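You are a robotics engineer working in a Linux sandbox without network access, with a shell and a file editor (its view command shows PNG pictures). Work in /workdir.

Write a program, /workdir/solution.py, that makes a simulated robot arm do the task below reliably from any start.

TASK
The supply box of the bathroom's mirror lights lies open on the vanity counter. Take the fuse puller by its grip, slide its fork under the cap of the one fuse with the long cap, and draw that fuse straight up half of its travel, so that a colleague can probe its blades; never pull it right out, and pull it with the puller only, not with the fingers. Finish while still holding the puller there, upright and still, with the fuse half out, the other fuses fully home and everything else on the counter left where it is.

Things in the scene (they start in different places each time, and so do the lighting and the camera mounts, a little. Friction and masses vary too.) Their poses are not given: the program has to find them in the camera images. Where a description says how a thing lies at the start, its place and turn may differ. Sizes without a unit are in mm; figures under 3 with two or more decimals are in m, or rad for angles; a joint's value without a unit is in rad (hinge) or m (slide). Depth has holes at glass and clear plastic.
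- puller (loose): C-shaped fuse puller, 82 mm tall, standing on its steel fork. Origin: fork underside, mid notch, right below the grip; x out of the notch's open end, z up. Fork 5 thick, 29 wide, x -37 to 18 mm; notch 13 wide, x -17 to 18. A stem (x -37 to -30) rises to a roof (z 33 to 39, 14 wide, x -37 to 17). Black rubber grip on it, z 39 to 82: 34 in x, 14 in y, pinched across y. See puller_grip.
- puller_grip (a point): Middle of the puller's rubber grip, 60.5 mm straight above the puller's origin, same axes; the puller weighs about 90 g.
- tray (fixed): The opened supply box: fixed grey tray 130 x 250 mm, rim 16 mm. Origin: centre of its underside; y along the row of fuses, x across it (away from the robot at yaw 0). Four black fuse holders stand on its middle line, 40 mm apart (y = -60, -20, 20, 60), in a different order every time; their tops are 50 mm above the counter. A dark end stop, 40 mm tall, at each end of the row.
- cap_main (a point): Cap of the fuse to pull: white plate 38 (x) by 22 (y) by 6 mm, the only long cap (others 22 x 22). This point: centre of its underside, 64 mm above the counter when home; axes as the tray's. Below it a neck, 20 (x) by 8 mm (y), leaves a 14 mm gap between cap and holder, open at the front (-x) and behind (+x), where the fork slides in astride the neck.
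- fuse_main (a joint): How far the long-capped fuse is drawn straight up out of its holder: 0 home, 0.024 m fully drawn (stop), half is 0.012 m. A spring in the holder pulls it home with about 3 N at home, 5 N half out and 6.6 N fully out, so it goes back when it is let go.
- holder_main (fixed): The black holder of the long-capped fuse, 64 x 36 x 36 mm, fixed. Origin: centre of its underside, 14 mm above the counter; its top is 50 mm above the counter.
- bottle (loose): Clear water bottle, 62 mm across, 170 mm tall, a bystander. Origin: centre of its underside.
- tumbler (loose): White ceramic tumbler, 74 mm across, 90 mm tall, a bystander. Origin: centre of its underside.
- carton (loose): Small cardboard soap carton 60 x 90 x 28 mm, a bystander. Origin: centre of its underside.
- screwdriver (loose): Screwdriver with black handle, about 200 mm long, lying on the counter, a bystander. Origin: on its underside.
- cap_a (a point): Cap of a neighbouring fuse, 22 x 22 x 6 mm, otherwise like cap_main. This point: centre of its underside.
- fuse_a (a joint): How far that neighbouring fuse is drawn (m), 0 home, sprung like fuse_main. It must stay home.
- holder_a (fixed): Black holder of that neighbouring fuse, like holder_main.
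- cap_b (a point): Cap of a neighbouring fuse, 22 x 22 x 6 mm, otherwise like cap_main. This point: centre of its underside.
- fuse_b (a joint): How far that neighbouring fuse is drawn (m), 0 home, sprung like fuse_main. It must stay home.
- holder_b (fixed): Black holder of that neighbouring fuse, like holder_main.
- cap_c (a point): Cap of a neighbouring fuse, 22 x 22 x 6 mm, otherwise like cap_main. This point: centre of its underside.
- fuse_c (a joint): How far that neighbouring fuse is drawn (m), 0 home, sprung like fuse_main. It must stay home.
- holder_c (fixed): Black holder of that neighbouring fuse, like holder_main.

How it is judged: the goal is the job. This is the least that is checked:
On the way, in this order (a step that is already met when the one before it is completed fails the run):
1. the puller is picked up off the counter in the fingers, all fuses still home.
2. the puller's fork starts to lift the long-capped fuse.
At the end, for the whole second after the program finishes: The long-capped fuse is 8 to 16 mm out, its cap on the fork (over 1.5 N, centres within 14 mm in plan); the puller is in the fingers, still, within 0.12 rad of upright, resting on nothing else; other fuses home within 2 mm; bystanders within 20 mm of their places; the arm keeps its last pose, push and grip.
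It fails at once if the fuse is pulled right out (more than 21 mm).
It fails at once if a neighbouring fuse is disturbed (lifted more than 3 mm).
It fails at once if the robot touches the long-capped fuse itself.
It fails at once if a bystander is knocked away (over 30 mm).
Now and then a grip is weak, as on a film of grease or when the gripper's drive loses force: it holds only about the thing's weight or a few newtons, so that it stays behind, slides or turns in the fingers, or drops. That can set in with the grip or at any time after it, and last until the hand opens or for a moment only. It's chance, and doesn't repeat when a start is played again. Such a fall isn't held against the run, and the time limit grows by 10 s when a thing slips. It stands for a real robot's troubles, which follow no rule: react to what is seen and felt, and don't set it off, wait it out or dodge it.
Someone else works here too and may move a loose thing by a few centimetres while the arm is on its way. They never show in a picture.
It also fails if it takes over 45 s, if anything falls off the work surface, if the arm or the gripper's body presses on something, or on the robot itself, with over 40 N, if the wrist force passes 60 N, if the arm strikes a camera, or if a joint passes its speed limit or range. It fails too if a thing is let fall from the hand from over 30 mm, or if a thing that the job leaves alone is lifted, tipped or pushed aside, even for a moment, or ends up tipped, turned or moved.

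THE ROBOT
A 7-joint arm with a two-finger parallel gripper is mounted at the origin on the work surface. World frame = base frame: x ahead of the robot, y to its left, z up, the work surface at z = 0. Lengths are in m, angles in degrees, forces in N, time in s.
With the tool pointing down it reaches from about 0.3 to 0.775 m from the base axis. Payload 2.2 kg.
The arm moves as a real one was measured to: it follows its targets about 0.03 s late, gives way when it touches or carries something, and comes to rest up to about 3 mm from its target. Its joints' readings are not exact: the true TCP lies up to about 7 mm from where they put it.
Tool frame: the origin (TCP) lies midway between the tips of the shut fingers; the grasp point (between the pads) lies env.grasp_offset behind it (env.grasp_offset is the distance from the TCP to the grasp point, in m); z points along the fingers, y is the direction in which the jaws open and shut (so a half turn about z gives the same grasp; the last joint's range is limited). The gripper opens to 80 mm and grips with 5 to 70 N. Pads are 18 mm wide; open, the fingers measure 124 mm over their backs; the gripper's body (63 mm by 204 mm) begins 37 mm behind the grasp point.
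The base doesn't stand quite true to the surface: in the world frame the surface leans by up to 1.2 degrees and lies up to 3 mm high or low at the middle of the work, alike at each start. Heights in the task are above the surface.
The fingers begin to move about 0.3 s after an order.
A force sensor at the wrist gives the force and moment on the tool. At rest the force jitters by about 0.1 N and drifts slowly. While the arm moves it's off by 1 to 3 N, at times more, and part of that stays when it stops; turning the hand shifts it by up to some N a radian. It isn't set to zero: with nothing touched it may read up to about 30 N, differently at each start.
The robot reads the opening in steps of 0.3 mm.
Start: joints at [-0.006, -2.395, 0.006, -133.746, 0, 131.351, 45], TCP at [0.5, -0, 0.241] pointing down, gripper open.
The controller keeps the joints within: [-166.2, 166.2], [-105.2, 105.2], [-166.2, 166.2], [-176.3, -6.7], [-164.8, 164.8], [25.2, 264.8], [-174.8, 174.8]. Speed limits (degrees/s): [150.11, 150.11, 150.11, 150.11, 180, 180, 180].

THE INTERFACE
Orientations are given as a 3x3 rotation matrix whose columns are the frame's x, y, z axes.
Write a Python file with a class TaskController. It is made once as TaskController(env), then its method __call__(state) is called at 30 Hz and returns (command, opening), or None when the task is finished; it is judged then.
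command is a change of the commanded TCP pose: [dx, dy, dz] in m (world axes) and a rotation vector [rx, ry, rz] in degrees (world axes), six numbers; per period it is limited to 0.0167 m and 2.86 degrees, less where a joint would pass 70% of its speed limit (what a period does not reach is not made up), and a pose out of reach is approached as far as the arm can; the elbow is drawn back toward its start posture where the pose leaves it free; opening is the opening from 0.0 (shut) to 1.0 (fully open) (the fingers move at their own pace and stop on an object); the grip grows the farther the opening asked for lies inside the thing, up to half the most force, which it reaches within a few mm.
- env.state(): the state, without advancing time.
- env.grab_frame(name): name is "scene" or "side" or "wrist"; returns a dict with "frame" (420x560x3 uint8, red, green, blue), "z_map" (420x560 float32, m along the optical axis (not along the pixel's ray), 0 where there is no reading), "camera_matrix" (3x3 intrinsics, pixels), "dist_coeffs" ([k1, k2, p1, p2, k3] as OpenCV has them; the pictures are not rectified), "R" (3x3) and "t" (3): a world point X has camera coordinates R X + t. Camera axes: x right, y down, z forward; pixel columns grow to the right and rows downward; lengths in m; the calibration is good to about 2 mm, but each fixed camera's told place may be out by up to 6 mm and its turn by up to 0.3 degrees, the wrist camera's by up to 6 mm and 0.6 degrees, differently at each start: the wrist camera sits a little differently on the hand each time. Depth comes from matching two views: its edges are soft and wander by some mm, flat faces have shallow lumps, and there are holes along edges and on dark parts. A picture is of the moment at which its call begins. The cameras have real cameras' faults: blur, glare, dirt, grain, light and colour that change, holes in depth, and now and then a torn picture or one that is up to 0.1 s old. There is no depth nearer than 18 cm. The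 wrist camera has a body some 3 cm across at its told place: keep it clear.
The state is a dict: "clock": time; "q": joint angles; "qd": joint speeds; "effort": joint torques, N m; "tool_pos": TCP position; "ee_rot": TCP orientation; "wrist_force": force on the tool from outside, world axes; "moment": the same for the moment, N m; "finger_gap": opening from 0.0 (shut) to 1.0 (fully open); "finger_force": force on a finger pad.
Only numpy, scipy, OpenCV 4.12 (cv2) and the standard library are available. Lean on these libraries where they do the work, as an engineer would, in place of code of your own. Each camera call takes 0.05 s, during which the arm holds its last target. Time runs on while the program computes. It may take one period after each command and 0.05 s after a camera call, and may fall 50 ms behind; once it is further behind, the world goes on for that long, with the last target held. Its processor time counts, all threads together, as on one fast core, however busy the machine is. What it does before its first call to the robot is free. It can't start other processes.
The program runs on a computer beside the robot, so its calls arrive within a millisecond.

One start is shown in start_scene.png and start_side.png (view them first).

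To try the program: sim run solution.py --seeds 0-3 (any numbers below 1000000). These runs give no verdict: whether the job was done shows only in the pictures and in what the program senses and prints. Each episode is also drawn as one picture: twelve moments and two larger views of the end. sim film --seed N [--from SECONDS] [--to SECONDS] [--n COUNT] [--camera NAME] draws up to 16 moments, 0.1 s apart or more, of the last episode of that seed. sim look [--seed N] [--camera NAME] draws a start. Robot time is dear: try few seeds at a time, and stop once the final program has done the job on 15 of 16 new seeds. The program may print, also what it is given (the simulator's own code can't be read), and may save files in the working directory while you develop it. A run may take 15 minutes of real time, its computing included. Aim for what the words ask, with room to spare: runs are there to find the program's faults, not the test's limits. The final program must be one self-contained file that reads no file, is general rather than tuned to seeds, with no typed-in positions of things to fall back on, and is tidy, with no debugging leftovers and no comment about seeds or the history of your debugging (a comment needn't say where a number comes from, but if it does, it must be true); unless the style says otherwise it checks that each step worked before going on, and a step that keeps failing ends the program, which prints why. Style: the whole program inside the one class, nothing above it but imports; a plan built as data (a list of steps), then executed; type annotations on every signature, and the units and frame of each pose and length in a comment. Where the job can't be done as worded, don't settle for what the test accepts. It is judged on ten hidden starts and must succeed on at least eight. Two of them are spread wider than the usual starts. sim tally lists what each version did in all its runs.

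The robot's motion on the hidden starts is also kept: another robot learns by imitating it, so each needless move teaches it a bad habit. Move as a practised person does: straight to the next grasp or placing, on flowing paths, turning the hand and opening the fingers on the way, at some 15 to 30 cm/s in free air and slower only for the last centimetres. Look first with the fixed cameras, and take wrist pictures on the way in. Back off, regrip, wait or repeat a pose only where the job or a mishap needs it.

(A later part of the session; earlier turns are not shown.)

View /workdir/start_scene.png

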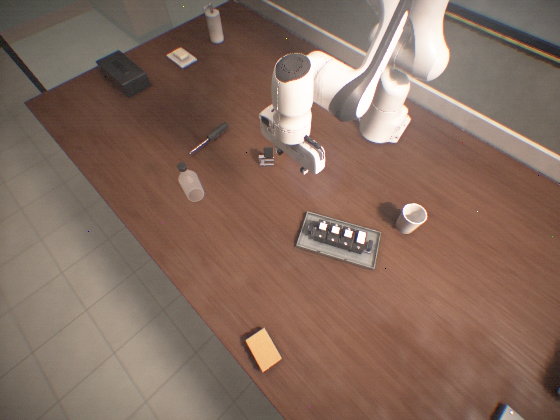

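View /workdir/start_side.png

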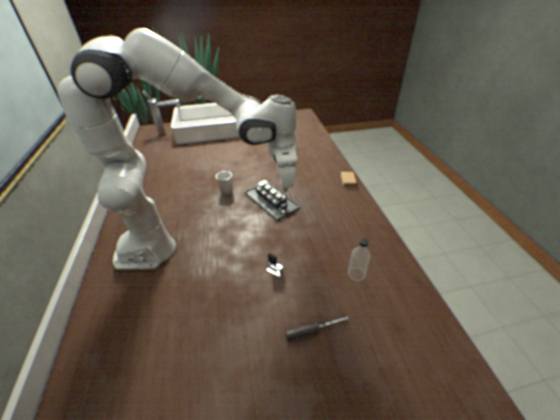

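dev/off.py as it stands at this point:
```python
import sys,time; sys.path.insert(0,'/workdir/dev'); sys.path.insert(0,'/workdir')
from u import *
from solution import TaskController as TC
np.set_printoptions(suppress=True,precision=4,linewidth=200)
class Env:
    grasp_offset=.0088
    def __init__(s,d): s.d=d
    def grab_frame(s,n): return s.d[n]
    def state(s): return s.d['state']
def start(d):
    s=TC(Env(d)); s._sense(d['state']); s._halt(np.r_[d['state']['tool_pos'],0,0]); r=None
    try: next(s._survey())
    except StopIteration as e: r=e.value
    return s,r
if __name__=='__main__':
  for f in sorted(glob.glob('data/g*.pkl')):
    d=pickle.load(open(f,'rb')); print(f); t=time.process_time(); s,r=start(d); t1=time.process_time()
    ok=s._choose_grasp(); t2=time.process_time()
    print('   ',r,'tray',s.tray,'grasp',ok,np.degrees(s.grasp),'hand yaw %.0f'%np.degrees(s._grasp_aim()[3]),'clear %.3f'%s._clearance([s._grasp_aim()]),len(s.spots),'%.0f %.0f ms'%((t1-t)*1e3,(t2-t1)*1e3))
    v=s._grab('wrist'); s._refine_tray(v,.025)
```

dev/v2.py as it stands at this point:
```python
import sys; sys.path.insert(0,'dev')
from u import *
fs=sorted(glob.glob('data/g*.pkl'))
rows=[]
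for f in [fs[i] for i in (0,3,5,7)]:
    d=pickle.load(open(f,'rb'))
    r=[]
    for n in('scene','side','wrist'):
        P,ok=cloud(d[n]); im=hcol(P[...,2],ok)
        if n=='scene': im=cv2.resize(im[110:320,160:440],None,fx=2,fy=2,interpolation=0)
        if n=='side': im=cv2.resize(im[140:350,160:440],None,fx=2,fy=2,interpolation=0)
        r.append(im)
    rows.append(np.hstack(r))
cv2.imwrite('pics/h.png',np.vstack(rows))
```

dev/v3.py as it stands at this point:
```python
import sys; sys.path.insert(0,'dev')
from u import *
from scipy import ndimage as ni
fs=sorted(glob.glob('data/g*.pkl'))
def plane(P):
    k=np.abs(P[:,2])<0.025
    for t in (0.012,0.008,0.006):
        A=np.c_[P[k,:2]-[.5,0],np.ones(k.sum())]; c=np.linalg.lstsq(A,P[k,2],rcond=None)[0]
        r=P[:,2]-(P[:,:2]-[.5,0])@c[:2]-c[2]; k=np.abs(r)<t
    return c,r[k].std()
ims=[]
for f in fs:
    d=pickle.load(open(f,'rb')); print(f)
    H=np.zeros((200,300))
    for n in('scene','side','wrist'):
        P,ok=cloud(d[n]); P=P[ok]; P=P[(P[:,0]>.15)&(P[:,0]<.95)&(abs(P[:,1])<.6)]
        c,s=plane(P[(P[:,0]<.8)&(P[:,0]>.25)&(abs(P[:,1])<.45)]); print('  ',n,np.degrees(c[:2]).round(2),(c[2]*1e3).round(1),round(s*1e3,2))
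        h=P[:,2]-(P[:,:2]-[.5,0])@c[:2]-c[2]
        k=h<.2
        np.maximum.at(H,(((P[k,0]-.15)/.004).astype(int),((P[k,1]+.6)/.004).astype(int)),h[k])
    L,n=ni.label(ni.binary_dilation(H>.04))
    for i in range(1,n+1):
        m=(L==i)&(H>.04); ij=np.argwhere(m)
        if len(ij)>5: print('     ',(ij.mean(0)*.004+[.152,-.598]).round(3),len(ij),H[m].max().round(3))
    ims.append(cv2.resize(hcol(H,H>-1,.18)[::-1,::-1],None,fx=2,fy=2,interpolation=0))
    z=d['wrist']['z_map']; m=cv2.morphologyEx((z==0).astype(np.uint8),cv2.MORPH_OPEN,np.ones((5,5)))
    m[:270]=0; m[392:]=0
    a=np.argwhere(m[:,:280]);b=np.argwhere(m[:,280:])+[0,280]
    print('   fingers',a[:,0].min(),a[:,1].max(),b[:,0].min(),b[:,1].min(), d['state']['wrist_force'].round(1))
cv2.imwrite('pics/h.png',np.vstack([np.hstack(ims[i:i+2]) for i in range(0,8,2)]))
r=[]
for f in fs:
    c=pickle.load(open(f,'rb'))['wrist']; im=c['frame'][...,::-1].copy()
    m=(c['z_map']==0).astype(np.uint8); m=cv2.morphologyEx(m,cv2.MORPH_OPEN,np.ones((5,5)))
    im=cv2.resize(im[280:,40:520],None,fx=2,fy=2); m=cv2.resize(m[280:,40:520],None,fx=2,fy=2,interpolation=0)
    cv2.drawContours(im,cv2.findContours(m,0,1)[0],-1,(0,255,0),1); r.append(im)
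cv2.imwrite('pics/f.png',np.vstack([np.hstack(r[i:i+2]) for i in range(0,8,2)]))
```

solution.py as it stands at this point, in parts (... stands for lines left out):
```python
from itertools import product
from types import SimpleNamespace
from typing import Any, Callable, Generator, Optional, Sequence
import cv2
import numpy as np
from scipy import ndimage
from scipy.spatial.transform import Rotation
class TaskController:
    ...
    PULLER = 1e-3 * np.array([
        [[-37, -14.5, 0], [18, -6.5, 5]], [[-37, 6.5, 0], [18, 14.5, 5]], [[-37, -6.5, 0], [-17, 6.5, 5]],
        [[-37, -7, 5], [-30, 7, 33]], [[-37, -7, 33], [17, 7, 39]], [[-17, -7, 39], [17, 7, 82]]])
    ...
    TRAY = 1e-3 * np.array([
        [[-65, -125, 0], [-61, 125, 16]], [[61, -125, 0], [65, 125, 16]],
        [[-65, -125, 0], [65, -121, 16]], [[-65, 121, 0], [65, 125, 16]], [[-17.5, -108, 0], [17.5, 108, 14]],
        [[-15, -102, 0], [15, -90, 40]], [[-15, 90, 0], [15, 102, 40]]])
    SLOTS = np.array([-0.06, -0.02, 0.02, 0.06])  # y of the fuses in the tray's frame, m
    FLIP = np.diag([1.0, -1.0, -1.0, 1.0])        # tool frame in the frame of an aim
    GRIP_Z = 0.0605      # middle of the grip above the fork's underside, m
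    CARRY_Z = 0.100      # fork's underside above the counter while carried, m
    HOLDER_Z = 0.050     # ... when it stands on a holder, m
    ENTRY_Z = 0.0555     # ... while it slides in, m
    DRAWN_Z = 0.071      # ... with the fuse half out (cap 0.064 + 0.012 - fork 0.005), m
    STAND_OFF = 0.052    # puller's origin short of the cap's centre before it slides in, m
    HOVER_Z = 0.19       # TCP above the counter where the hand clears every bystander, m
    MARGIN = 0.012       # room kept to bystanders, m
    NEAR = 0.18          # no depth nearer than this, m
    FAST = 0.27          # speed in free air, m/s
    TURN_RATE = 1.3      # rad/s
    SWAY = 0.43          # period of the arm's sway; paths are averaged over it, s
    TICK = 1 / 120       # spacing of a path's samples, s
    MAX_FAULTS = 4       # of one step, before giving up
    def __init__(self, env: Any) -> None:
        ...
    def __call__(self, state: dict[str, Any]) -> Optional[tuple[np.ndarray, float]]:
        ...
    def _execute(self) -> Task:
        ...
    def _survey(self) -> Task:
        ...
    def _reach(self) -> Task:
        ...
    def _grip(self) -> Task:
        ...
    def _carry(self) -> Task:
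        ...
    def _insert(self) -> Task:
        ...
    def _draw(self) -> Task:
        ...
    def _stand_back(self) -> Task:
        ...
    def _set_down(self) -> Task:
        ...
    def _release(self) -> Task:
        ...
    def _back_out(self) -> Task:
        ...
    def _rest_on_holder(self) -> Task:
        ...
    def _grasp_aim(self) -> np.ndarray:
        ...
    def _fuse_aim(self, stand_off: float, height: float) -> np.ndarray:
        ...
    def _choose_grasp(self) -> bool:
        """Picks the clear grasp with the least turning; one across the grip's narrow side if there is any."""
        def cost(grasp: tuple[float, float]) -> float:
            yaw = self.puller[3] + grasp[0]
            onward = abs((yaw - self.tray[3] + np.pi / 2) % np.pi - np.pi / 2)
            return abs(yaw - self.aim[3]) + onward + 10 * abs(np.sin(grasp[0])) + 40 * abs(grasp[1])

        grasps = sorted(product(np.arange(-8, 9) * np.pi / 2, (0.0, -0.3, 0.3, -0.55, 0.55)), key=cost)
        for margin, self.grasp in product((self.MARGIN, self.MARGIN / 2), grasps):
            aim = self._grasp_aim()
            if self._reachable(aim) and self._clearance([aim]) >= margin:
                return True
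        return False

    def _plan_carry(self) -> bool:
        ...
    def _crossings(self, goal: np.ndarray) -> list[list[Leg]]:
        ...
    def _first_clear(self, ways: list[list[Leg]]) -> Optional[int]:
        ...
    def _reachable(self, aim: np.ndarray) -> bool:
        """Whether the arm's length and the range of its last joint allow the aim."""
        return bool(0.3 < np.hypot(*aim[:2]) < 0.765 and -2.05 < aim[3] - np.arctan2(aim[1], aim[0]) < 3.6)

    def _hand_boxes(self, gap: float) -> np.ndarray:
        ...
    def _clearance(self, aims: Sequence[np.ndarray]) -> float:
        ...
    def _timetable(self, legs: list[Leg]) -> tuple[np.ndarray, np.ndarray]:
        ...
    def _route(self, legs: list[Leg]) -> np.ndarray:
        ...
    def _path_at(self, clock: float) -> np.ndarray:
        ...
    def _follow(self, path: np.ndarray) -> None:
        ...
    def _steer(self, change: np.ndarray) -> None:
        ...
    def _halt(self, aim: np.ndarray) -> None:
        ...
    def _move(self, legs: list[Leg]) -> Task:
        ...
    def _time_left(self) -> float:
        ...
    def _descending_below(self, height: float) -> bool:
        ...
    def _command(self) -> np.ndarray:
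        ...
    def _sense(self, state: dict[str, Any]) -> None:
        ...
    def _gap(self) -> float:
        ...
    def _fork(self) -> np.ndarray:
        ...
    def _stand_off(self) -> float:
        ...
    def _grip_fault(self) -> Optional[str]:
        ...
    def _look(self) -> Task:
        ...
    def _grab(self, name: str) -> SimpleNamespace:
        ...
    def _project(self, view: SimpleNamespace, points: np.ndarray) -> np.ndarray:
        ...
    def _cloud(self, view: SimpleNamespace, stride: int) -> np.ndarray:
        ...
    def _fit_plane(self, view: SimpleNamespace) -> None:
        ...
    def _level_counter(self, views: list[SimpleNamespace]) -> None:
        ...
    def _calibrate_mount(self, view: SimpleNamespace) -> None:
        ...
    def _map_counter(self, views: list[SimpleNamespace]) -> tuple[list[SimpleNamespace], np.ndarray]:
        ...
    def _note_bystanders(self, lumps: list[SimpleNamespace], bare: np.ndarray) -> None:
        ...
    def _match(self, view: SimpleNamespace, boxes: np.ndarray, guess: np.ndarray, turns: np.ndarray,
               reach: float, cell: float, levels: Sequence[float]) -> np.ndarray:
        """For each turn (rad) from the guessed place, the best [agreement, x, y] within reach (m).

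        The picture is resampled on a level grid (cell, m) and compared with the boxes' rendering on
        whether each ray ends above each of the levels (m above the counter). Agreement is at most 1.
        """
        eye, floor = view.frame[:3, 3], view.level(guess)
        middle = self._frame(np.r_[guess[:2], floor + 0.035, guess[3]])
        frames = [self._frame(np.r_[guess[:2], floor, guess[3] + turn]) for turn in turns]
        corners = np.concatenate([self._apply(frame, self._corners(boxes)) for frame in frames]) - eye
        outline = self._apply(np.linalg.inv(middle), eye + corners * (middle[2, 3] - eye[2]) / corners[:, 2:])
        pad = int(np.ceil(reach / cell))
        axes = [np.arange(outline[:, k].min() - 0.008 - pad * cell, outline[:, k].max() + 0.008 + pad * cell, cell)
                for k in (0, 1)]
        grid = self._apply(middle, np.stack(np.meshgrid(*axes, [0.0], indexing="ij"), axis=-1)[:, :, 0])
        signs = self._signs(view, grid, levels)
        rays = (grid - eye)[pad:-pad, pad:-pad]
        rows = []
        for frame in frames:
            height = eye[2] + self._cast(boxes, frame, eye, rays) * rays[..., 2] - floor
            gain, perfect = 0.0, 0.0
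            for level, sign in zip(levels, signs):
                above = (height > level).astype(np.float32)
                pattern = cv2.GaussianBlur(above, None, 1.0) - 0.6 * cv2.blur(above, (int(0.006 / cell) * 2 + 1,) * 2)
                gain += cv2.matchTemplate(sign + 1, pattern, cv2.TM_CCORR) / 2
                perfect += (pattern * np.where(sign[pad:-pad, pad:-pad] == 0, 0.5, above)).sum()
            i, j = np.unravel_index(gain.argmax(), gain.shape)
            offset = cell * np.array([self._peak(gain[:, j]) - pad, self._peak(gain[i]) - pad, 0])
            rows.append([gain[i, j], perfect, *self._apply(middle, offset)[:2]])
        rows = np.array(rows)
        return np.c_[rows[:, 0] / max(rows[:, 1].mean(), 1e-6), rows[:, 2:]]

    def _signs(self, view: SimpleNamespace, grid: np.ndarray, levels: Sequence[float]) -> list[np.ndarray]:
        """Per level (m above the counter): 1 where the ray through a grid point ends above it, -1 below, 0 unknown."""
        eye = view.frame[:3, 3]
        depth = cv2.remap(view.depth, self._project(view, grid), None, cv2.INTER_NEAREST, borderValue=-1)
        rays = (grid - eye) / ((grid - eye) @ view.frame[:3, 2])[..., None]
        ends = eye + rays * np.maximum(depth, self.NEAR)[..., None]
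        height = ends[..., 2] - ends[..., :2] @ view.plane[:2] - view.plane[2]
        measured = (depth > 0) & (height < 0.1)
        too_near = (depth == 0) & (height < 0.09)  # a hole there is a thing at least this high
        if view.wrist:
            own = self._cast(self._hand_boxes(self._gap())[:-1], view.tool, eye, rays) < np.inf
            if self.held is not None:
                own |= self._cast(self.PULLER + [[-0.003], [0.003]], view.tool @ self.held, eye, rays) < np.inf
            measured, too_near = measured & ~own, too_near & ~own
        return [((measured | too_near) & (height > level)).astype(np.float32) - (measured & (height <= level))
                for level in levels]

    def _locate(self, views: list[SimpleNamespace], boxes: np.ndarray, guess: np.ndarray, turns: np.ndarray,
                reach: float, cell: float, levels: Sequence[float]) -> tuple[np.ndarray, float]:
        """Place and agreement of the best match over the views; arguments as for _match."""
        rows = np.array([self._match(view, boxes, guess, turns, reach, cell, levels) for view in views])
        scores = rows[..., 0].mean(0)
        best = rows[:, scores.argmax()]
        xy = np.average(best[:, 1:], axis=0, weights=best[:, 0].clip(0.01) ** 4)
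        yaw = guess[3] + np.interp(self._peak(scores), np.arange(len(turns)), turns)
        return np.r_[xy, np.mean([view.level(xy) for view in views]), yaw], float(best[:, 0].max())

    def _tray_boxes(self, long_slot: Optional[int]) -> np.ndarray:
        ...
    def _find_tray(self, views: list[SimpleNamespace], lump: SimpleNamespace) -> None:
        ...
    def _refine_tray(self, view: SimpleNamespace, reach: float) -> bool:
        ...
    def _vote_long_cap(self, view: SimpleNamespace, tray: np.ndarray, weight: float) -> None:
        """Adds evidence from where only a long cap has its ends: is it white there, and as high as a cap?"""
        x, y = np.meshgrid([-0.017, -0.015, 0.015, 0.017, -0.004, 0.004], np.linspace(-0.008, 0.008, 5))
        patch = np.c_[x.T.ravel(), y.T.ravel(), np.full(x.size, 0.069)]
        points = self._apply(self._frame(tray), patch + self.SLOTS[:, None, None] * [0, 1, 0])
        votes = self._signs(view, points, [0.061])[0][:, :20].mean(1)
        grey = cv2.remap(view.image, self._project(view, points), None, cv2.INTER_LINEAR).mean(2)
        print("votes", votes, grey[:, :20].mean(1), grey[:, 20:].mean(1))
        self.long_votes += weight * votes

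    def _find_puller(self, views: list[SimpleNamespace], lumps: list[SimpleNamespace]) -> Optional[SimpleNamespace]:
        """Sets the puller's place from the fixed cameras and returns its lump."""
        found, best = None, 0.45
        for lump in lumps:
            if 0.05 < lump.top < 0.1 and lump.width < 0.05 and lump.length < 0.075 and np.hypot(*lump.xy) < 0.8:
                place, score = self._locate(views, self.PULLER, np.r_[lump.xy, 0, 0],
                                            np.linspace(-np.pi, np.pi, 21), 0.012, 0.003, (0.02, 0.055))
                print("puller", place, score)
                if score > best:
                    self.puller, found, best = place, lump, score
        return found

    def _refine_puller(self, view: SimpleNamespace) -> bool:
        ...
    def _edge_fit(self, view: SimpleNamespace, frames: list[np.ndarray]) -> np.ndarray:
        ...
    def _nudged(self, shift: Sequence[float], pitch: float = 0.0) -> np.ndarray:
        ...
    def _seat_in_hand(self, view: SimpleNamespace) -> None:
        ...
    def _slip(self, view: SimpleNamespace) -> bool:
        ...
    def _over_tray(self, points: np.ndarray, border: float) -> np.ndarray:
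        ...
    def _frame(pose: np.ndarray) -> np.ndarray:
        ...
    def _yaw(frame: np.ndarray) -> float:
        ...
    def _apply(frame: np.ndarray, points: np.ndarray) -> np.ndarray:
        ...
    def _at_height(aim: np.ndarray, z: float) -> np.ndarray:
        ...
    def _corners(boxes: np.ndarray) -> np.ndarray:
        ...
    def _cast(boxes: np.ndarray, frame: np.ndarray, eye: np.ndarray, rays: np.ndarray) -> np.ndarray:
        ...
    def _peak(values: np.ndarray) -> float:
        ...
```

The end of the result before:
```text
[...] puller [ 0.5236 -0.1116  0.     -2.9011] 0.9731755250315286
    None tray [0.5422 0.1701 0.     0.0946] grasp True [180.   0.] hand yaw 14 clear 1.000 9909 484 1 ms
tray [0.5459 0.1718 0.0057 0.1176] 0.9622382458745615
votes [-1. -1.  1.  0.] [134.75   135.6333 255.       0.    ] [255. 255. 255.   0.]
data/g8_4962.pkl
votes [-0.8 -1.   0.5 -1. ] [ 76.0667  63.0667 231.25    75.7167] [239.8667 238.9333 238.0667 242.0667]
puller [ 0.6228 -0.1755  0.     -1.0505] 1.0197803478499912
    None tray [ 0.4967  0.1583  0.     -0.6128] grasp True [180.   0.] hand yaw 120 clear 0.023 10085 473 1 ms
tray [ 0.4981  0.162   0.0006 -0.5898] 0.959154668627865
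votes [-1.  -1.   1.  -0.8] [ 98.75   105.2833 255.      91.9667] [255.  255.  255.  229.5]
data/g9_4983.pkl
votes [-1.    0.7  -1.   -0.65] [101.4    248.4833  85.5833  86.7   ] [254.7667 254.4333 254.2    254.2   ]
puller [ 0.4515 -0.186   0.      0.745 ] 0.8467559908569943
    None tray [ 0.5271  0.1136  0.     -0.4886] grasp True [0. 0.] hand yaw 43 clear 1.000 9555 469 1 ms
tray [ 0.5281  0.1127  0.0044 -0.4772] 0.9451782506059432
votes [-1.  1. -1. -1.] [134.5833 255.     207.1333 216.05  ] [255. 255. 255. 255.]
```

```bash
cd /workdir; python3 - <<'E'
s=open('solution.py').read()
a=s.index("        rows = []\n        for frame in frames:"); b=s.index("    def _signs")
s=s[:a]+'''        rim = (int(0.006 / cell) * 2 + 1,) * 2  # in the sharp wrist depth a shape must also stand free
        rows = []
        for frame in frames:
            height = eye[2] + self._cast(boxes, frame, eye, rays) * rays[..., 2] - floor
            shapes = [(height > level).astype(np.float32) for level in levels]
            patterns = [cv2.GaussianBlur(shape, None, 1.0) - 0.6 * view.wrist * cv2.blur(shape, rim) for shape in shapes]
            gain = sum(cv2.matchTemplate(sign, pattern, cv2.TM_CCORR) for sign, pattern in zip(signs, patterns))
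            i, j = np.unravel_index(gain.argmax(), gain.shape)
            seen = np.array(signs)[:, i:i + height.shape[0], j:j + height.shape[1]]
            ideal = np.array(patterns) * shapes
            agreement = (patterns * (seen > 0)).sum() / max((ideal * abs(seen)).sum(), 0.2 * ideal.sum())
            offset = cell * np.array([self._peak(gain[:, j]) - pad, self._peak(gain[i]) - pad, 0])
            rows.append([gain[i, j] + np.sum(patterns) - ideal.sum(), agreement, *self._apply(middle, offset)[:2]])
        return np.array(rows)

'''+s[b:]
s=s.replace("the best [agreement, x, y] within","the best [merit, agreement, x, y] within").replace("Agreement is at most 1.","Agreement is the share found of what should show.")
s=s.replace("""xy = np.average(best[:, 1:], axis=0, weights=best[:, 0].clip(0.01) ** 4)""","""xy = np.average(best[:, 2:], axis=0, weights=best[:, 1].clip(0.01) ** 2)""").replace("float(best[:, 0].max())","float(best[:, 1].max())")
s=s.replace("""np.linspace(-np.pi, np.pi, 21), 0.012, 0.003, (0.02, 0.055))""","""np.radians(np.arange(-195, 196, 15)), 0.012, 0.003, (0.008, 0.025, 0.055))""")
s=s.replace("(0.0, -0.3, 0.3, -0.55, 0.55)","(0.0, -0.3, 0.3, -0.55, 0.55, -0.75)").replace("-2.05 < aim[3] - np.arctan2(aim[1], aim[0]) < 3.6","-2.15 < aim[3] - np.arctan2(aim[1], aim[0]) < 3.65")
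a=s.index('        """Adds evidence from where'); b=s.index("    def _find_puller")
s=s[:a]+'''        """Adds, for each slot, how much of a long cap's two ends the depth shows."""
        ends = np.array(list(product((-0.017, -0.015, 0.015, 0.017), np.linspace(-0.008, 0.008, 5), [0.069])))
        points = self._apply(self._frame(tray), ends + self.SLOTS[:, None, None] * [0, 1, 0])
        self.long_votes += weight * self._signs(view, points, [0.061])[0].mean(1)

'''+s[b:]
open('solution.py','w').write(s)
E
export OPENBLAS_NUM_THREADS=1 OPENCV_FOR_THREADS_NUM=1; python3 dev/off.py | grep -v ^tray | paste - - - | sed 's/tray.*grasp//'
```

```text
data/g0_2016.pkl	puller [ 0.5854 -0.2545  0.      2.1943] 0.9972924590110779	    None  True [-90.   0.] hand yaw 36 clear 0.015 10388 803 2 ms
data/g10_5046.pkl	puller [ 0.4196 -0.2428  0.     -0.4767] 0.9489144682884216	    None  True [0. 0.] hand yaw -27 clear 1.000 10467 690 1 ms
data/g11_5197.pkl	puller [ 0.429  -0.2625  0.      0.734 ] 1.0483689308166504	    None  True [0. 0.] hand yaw 42 clear 1.000 8980 695 1 ms
data/g12_11686.pkl	puller [ 0.4255 -0.1897  0.      1.8593] 0.9810543656349182	    None  True [-180.    0.] hand yaw -73 clear 1.000 10922 692 1 ms
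data/g13_11826.pkl	puller [ 0.6206 -0.2109  0.     -0.7958] 0.9324969053268433	    None  True [-90.   0.] hand yaw -136 clear 0.030 9231 682 2 ms
data/g14_11852.pkl	puller [ 0.4008 -0.1533  0.     -0.483 ] 0.9992308616638184	    None  True [0. 0.] hand yaw -28 clear 1.000 10415 728 1 ms
data/g15_12193.pkl	puller [ 0.3787 -0.1901  0.     -3.1473] 0.989669680595398	    None  True [180.   0.] hand yaw -0 clear 1.000 9072 703 1 ms
data/g16_17686.pkl	puller [ 0.5027 -0.2032  0.     -3.4034] 0.9903309345245361	    None  True [180.   0.] hand yaw -15 clear 0.104 9601 703 1 ms
data/g17_17772.pkl	puller [ 0.3183 -0.3035  0.     -2.2444] 0.926051139831543	    None  True [180.   0.] hand yaw 51 clear 1.000 9078 714 1 ms
data/g18_17987.pkl	puller [ 0.4823 -0.1452  0.      1.4086] 0.9612438678741455	    None  True [0. 0.] hand yaw 81 clear 1.000 9201 825 1 ms
data/g19_18776.pkl	puller [ 0.5144 -0.1609  0.     -0.4102] 0.9763361811637878	    None  True [0. 0.] hand yaw -24 clear 0.039 9558 701 1 ms
data/g1_2031.pkl	puller [ 0.5365 -0.285   0.      0.0541] 0.9561864137649536	    None  True [0. 0.] hand yaw 3 clear 1.000 10706 794 1 ms
data/g20_23767.pkl	puller [ 0.6449 -0.1769  0.      0.7976] 0.9780888557434082	    None  True [0. 0.] hand yaw 46 clear 0.014 10377 1127 1 ms
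data/g21_23807.pkl	puller [ 0.5161 -0.115   0.      2.7392] 0.9786998629570007	    None  True [-180.    0.] hand yaw -23 clear 0.083 9582 740 1 ms
data/g22_23930.pkl	puller [ 0.5574 -0.3623 -0.     -0.4415] 0.9853895902633667	    None  True [0. 0.] hand yaw -25 clear 0.027 10395 695 1 ms
data/g23_25342.pkl	puller [ 0.6086 -0.1978 -0.      2.3736] 0.9577778577804565	    None  True [-270.    0.] hand yaw -134 clear 0.016 9250 605 2 ms
data/g24_29864.pkl	puller [ 0.4181 -0.1095  0.      1.8309] 0.9527424573898315	    None  True [-180.    0.] hand yaw -75 clear 1.000 10445 647 1 ms
data/g25_30209.pkl	puller [ 0.4855 -0.2436  0.      1.8387] 0.979251503944397	    None  True [-180.    0.] hand yaw -75 clear 0.089 9133 692 1 ms
data/g26_30222.pkl	puller [ 0.4511 -0.2729  0.      2.7018] 0.9600039124488831	    None  True [-180.    0.] hand yaw -25 clear 0.061 10101 730 1 ms
data/g27_31709.pkl	puller [ 0.6024 -0.1109  0.      1.4821] 0.935187041759491	    None  True [0. 0.] hand yaw 85 clear 0.031 8902 680 1 ms
data/g28_36074.pkl	puller [ 0.5434 -0.1544  0.      0.8062] 0.9970706701278687	    None  True [0. 0.] hand yaw 46 clear 0.029 9880 734 2 ms
data/g29_36243.pkl	puller [ 0.5097 -0.3261 -0.      2.0175] 0.9439529180526733	    None  True [-180.    0.] hand yaw -64 clear 1.000 10857 680 1 ms
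data/g2_2069.pkl	puller [ 0.4844 -0.2863 -0.      1.8496] 0.9684374332427979	    None  True [-180.    0.] hand yaw -74 clear 1.000 9442 604 1 ms
data/g30_36338.pkl	puller [ 0.4381 -0.2582  0.     -3.4034] 0.9239879846572876	    None  True [180.   0.] hand yaw -15 clear 1.000 9816 616 1 ms
data/g31_37697.pkl	puller [ 0.5394 -0.2862  0.     -3.4034] 0.986644446849823	    None  True [180.   0.] hand yaw -15 clear 0.090 10691 667 1 ms
data/g3_2357.pkl	puller [ 0.4973 -0.2728  0.     -1.1379] 0.9435365200042725	    None  True [0. 0.] hand yaw -65 clear 0.076 10742 751 1 ms
data/g4_8688.pkl	puller [ 0.447  -0.2972  0.      1.4535] 0.9771823287010193	    None  True [0. 0.] hand yaw 83 clear 1.000 9425 793 1 ms
data/g5_9125.pkl	puller [ 0.6117 -0.1327  0.      2.2241] 0.9745299220085144	    None  True [0. 0.] hand yaw 127 clear 0.035 10228 863 1 ms
data/g6_9536.pkl	puller [ 0.447  -0.2585  0.     -1.6417] 0.967447817325592	    None  True [180.   0.] hand yaw 86 clear 1.000 10493 698 1 ms
data/g7_10088.pkl	puller [ 0.5231 -0.1119  0.     -2.7753] 0.9557860493659973	    None  True [180.   0.] hand yaw 21 clear 1.000 9907 701 1 ms
data/g8_4962.pkl	puller [ 0.6229 -0.1764  0.     -1.131 ] 0.9913793802261353	    None  True [180.   0.] hand yaw 115 clear 0.021 10086 611 1 ms
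data/g9_4983.pkl	puller [ 0.4517 -0.1852  0.      0.9033] 0.980699360370636	    None  True [0. 0.] hand yaw 52 clear 1.000 9556 608 1 ms
```

```bash
cd /workdir; sed -i 's/np.arange(-195, 196, 15)/np.arange(-180, 180, 15)/' solution.py; cat >> dev/u.py <<'E'
def overlay(s,v,boxes,frame,im=None,col=(0,255,0),k=2):
    from itertools import product
    if im is None: im=cv2.resize(v.image[...,::-1],None,fx=k,fy=k,interpolation=cv2.INTER_CUBIC)
    P=[]
    for b in boxes:
        for ax in range(3):
            for c in product((0,1),repeat=3):
                if not c[ax]:
                    a=b[c,range(3)]; e=a.copy(); e[ax]=b[1,ax]; P.append(np.linspace(a,e,int(abs(e-a).max()/.002)+2))
    P=s._apply(frame,np.vstack(P)); eye=v.frame[:3,3]; P=P[s._cast(boxes,frame,eye,P-eye)>.997]
    for u,w in (s._project(v,P)+.5)*k-.5:
        if 0<=u<im.shape[1]-1 and 0<=w<im.shape[0]-1: im[round(w),round(u)]=col
    return im
E
cat > dev/t3.py <<'E'
import sys; sys.path.insert(0,'dev')
from off import *
rows=[]
for tag in 'r24953371 r24953981 r24954118 r24954139'.split():
    I=[r for r in load(tag) if r[0]=='img']; d={r[1]:r[3] for r in I[:3]}; d['state']=I[0][4]
    s,_=start(d); s._choose_grasp(); s.grasp=(-np.round(s.puller[3]/np.pi)*np.pi,0.); print(tag,s.tray); row=[]
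    for r in I[3:]:
        d['wrist']=r[3]; d['state']=r[4]; s._sense(r[4]); t=time.process_time(); v=s._grab('wrist'); print(r[2],'  ',end='')
        if r[2] in('a0.16','a0.11','a0.05'):
            s._refine_puller(v)
            if r[2]=='a0.05': row.append(overlay(s,v,s._hand_boxes(s._gap())[:-1],v.tool,overlay(s,v,s.PULLER,s._frame(s.puller)),(255,0,0))[240:,260:860])
        elif r[2]=='closed':
            print('level',v.level(s.puller),v.count,v.plane)
            s.held=np.linalg.inv(v.tool)@s._frame(np.r_[s.puller[:3],s._yaw(v.tool)-s.grasp[0]]); print(s.held[:3,3]*1e3); s.held[1,3]=-s.GRIP_Z*s.held[1,2]; s._seat_in_hand(v)
            row.append(overlay(s,v,s._hand_boxes(s._gap())[:-1],v.tool,overlay(s,v,s.PULLER,v.tool@s.held),(255,0,0))[240:,260:860])
        elif s.held is not None:
            s._slip(v)
            if r[2] in('c0.12','c0.06','c0.02','rest','over'):
                s._refine_tray(v,.025 if r[2]=='c0.12' else .012)
                if r[2]=='rest':
                    im=overlay(s,v,s._tray_boxes(s.long_votes.argmax()),s._frame(s.tray)); row.append(im[:600] if s.held[0,0]>0 else im[240:])
        print('       %.0f ms'%((time.process_time()-t)*1e3))
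    rows.append(np.hstack(row))
cv2.imwrite('pics/h.png',np.vstack(rows[:2])); cv2.imwrite('pics/f.png',np.vstack(rows[2:]))
E
export OPENBLAS_NUM_THREADS=1 OPENCV_FOR_THREADS_NUM=1; python3 dev/t3.py | tr '\n' '~' | sed 's/~ \{6,\}/  /g; s/~tray/  tray/g' | tr '~' '\n' | sed -E 's/([0-9]\.[0-9]{4})[0-9]+/\1/g'
```

View /workdir/pics/h.png

View /workdir/pics/f.png

```text
puller [ 0.4966 -0.2724  0.     -1.1645] 0.9371
r24953371 [ 0.6303  0.0206  0.     -0.3571]
a0.25          5 ms
a0.16   wrist puller [ 0.5024 -0.2681  0.0063 -1.1705] 0.9339  95 ms
a0.11   wrist puller [ 0.5018 -0.2687  0.0062 -1.171 ] 0.9517  93 ms
a0.05   wrist puller [ 0.5017 -0.269   0.0062 -1.1628] 0.9566  153 ms
pre          4 ms
closed   level 0.0061 840 [ 0.0171 -0.0015 -0.0028]
[ 0.2184  0.2394 51.6736]
seated [-1.7494 -0.7458 51.6736] 0.3856  52 ms
c0.90   slip [-0.001  0.02 ] 0.4914 0.4914  116 ms
c0.42   slip [-0.002  0.02 ] 0.4380 0.4380  57 ms
c0.34   slip [0.002 0.02 ] 0.9875 0.9875  63 ms
c0.20   slip [0.001 0.02 ] 0.9953 0.9953  63 ms
c0.12   slip [0.   0.04] 0.9339 0.9330  tray [ 0.6336  0.0241  0.0073 -0.3575] 0.9657  184 ms
c0.06   slip [0.001 0.02 ] 0.9705 0.9705  tray [ 0.6335  0.0245  0.0068 -0.3568] 0.9672  191 ms
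c0.02   slip [0.   0.02] 1.0190 1.0190  tray [ 0.6336  0.0247  0.0067 -0.3557] 0.9686  222 ms
rest   slip [0.001 0.02 ] 1.0113 1.0113  tray [ 0.634   0.0247  0.0066 -0.3517] 0.9553  246 ms
over   slip [-0.001  0.04 ] 0.8529 0.8475  tray [ 0.6342  0.0244  0.0068 -0.3536] 0.9519  249 ms
puller [ 0.4841 -0.2864  0.      1.8397] 0.9788
r24953981 [0.5362 0.1796 0.0001 0.5029]
a0.25          4 ms
a0.16   wrist puller [ 0.4857 -0.2866  0.0084  1.8076] 0.9667  80 ms
a0.11   wrist puller [ 0.4847 -0.2867  0.0085  1.8189] 0.9727  100 ms
a0.05   wrist puller [ 0.4849 -0.2876  0.0088  1.8104] 0.9562  146 ms
pre          3 ms
closed   level 0.0089 851 [ 0.009  -0.0023  0.0039]
[-1.1131  0.8154 51.092 ]
seated [-3.0378 -0.0643 51.092 ] 0.5832  50 ms
c0.90   slip [-0.001  0.02 ] 0.6324 0.6324  200 ms
c0.42   slip [-0.001  0.04 ] 0.7317 0.7058  119 ms
c0.34   slip [-0.002  0.04 ] 0.7126 0.6854  91 ms
c0.20   slip [-0.001  0.04 ] 0.7774 0.7530  73 ms
c0.12   slip [-0.002  0.04 ] 0.7217 0.7054  tray [0.5326 0.1791 0.0083 0.5302] 0.9608  196 ms
c0.06   slip [-0.001  0.04 ] 0.7730 0.7338  tray [0.5327 0.1794 0.0084 0.5292] 0.9743  186 ms
c0.02   slip [-0.001  0.04 ] 0.7179 0.6772  tray [0.5333 0.1791 0.0086 0.5302] 0.9628  188 ms
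rest   slip [-0.001  0.04 ] 0.7655 0.7231  tray [0.5332 0.1791 0.0088 0.5274] 0.9740  208 ms
over   slip [-0.001  0.04 ] 0.7580 0.7229  tray [0.5331 0.1795 0.0085 0.5294] 0.9604  196 ms
puller [ 0.5377 -0.2849  0.      0.0645] 0.9841
r24954118 [0.5645 0.0811 0.0001 0.0124]
a0.25          6 ms
a0.16   wrist puller [ 0.539  -0.2873  0.0049  0.1371] 0.9684  112 ms
a0.11   wrist puller [ 0.5558 -0.296   0.005   0.146 ] 0.9751  113 ms
a0.05   wrist puller [ 0.556  -0.2952  0.0049  0.1353] 0.9577  148 ms
pre          4 ms
closed   level 0.0050 908 [ 0.0063 -0.0104 -0.0016]
[ 1.2598 -2.4862 51.4447]
seated [-1.0369  0.2373 51.4447] 0.5695  48 ms
c0.90   slip [ 0.003 -0.02 ] 0.5662 0.5646  93 ms
c0.42   slip [-0.001  0.04 ] 0.9052 0.8985  96 ms
c0.34   slip [0.002 0.02 ] 0.7794 0.7794  120 ms
c0.20   slip [0.001 0.02 ] 0.9538 0.9538  111 ms
c0.12   slip [0.   0.04] 0.9562 0.9412  tray [ 0.5665  0.0804  0.0029 -0.0106] 0.9563  289 ms
c0.06   slip [0.001 0.02 ] 0.8991 0.8991  tray [0.5657 0.0804 0.0032 0.005 ] 0.9632  271 ms
c0.02   slip [0.002 0.02 ] 0.8718 0.8718  tray [0.5656 0.0804 0.0036 0.0035] 0.9668  257 ms
rest   slip [0.001 0.02 ] 0.9007 0.9007  tray [0.5655 0.0807 0.0037 0.0019] 0.9609  283 ms
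over   slip [0.001 0.02 ] 0.7640 0.7640  tray [0.566  0.0808 0.0037 0.0019] 0.9448  254 ms
puller [ 0.5855 -0.2543 -0.      2.2199] 0.9823
r24954139 [ 0.5977 -0.0145 -0.      0.143 ]
a0.25          4 ms
a0.16   wrist puller [ 0.574  -0.2302  0.0076  2.2174] 0.9727  78 ms
a0.11   wrist puller [ 0.5736 -0.231   0.0077  2.24  ] 0.9729  82 ms
a0.05   wrist puller [ 0.5739 -0.2312  0.008   2.2404] 0.9568  106 ms
pre          2 ms
closed   level 0.0082 374 [0.0088 0.0053 0.0045]
[-2.1679 -0.225  51.3062]
seated [-4.1922 -0.2642 51.3062] 0.6194  34 ms
c0.90   slip [-0.002  0.02 ] 0.6398 0.6398  66 ms
c0.42   slip [-0.002  0.02 ] 0.6454 0.6454  61 ms
c0.34   slip [-0.002  0.02 ] 0.6470 0.6470  62 ms
c0.20   slip [-0.002  0.04 ] 0.8304 0.7966  61 ms
c0.12   slip [-0.001  0.04 ] 0.7797 0.7488  tray [ 0.5975 -0.0111  0.0088  0.166 ] 0.9689  185 ms
c0.06   slip [-0.001  0.04 ] 0.8048 0.7790  tray [ 0.5979 -0.0108  0.0088  0.1723] 0.9634  191 ms
c0.02   slip [-0.002  0.04 ] 0.7980 0.7946  tray [ 0.598  -0.0107  0.0088  0.1673] 0.9717  203 ms
rest   slip [-0.002  0.04 ] 0.7963 0.7614  tray [ 0.5976 -0.0108  0.0089  0.1629] 0.9616  234 ms
over   slip [-0.002  0.16 ] 0.6995 0.6464  tray [ 0.5974 -0.0104  0.0086  0.1632] 0.9616  178 ms
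```

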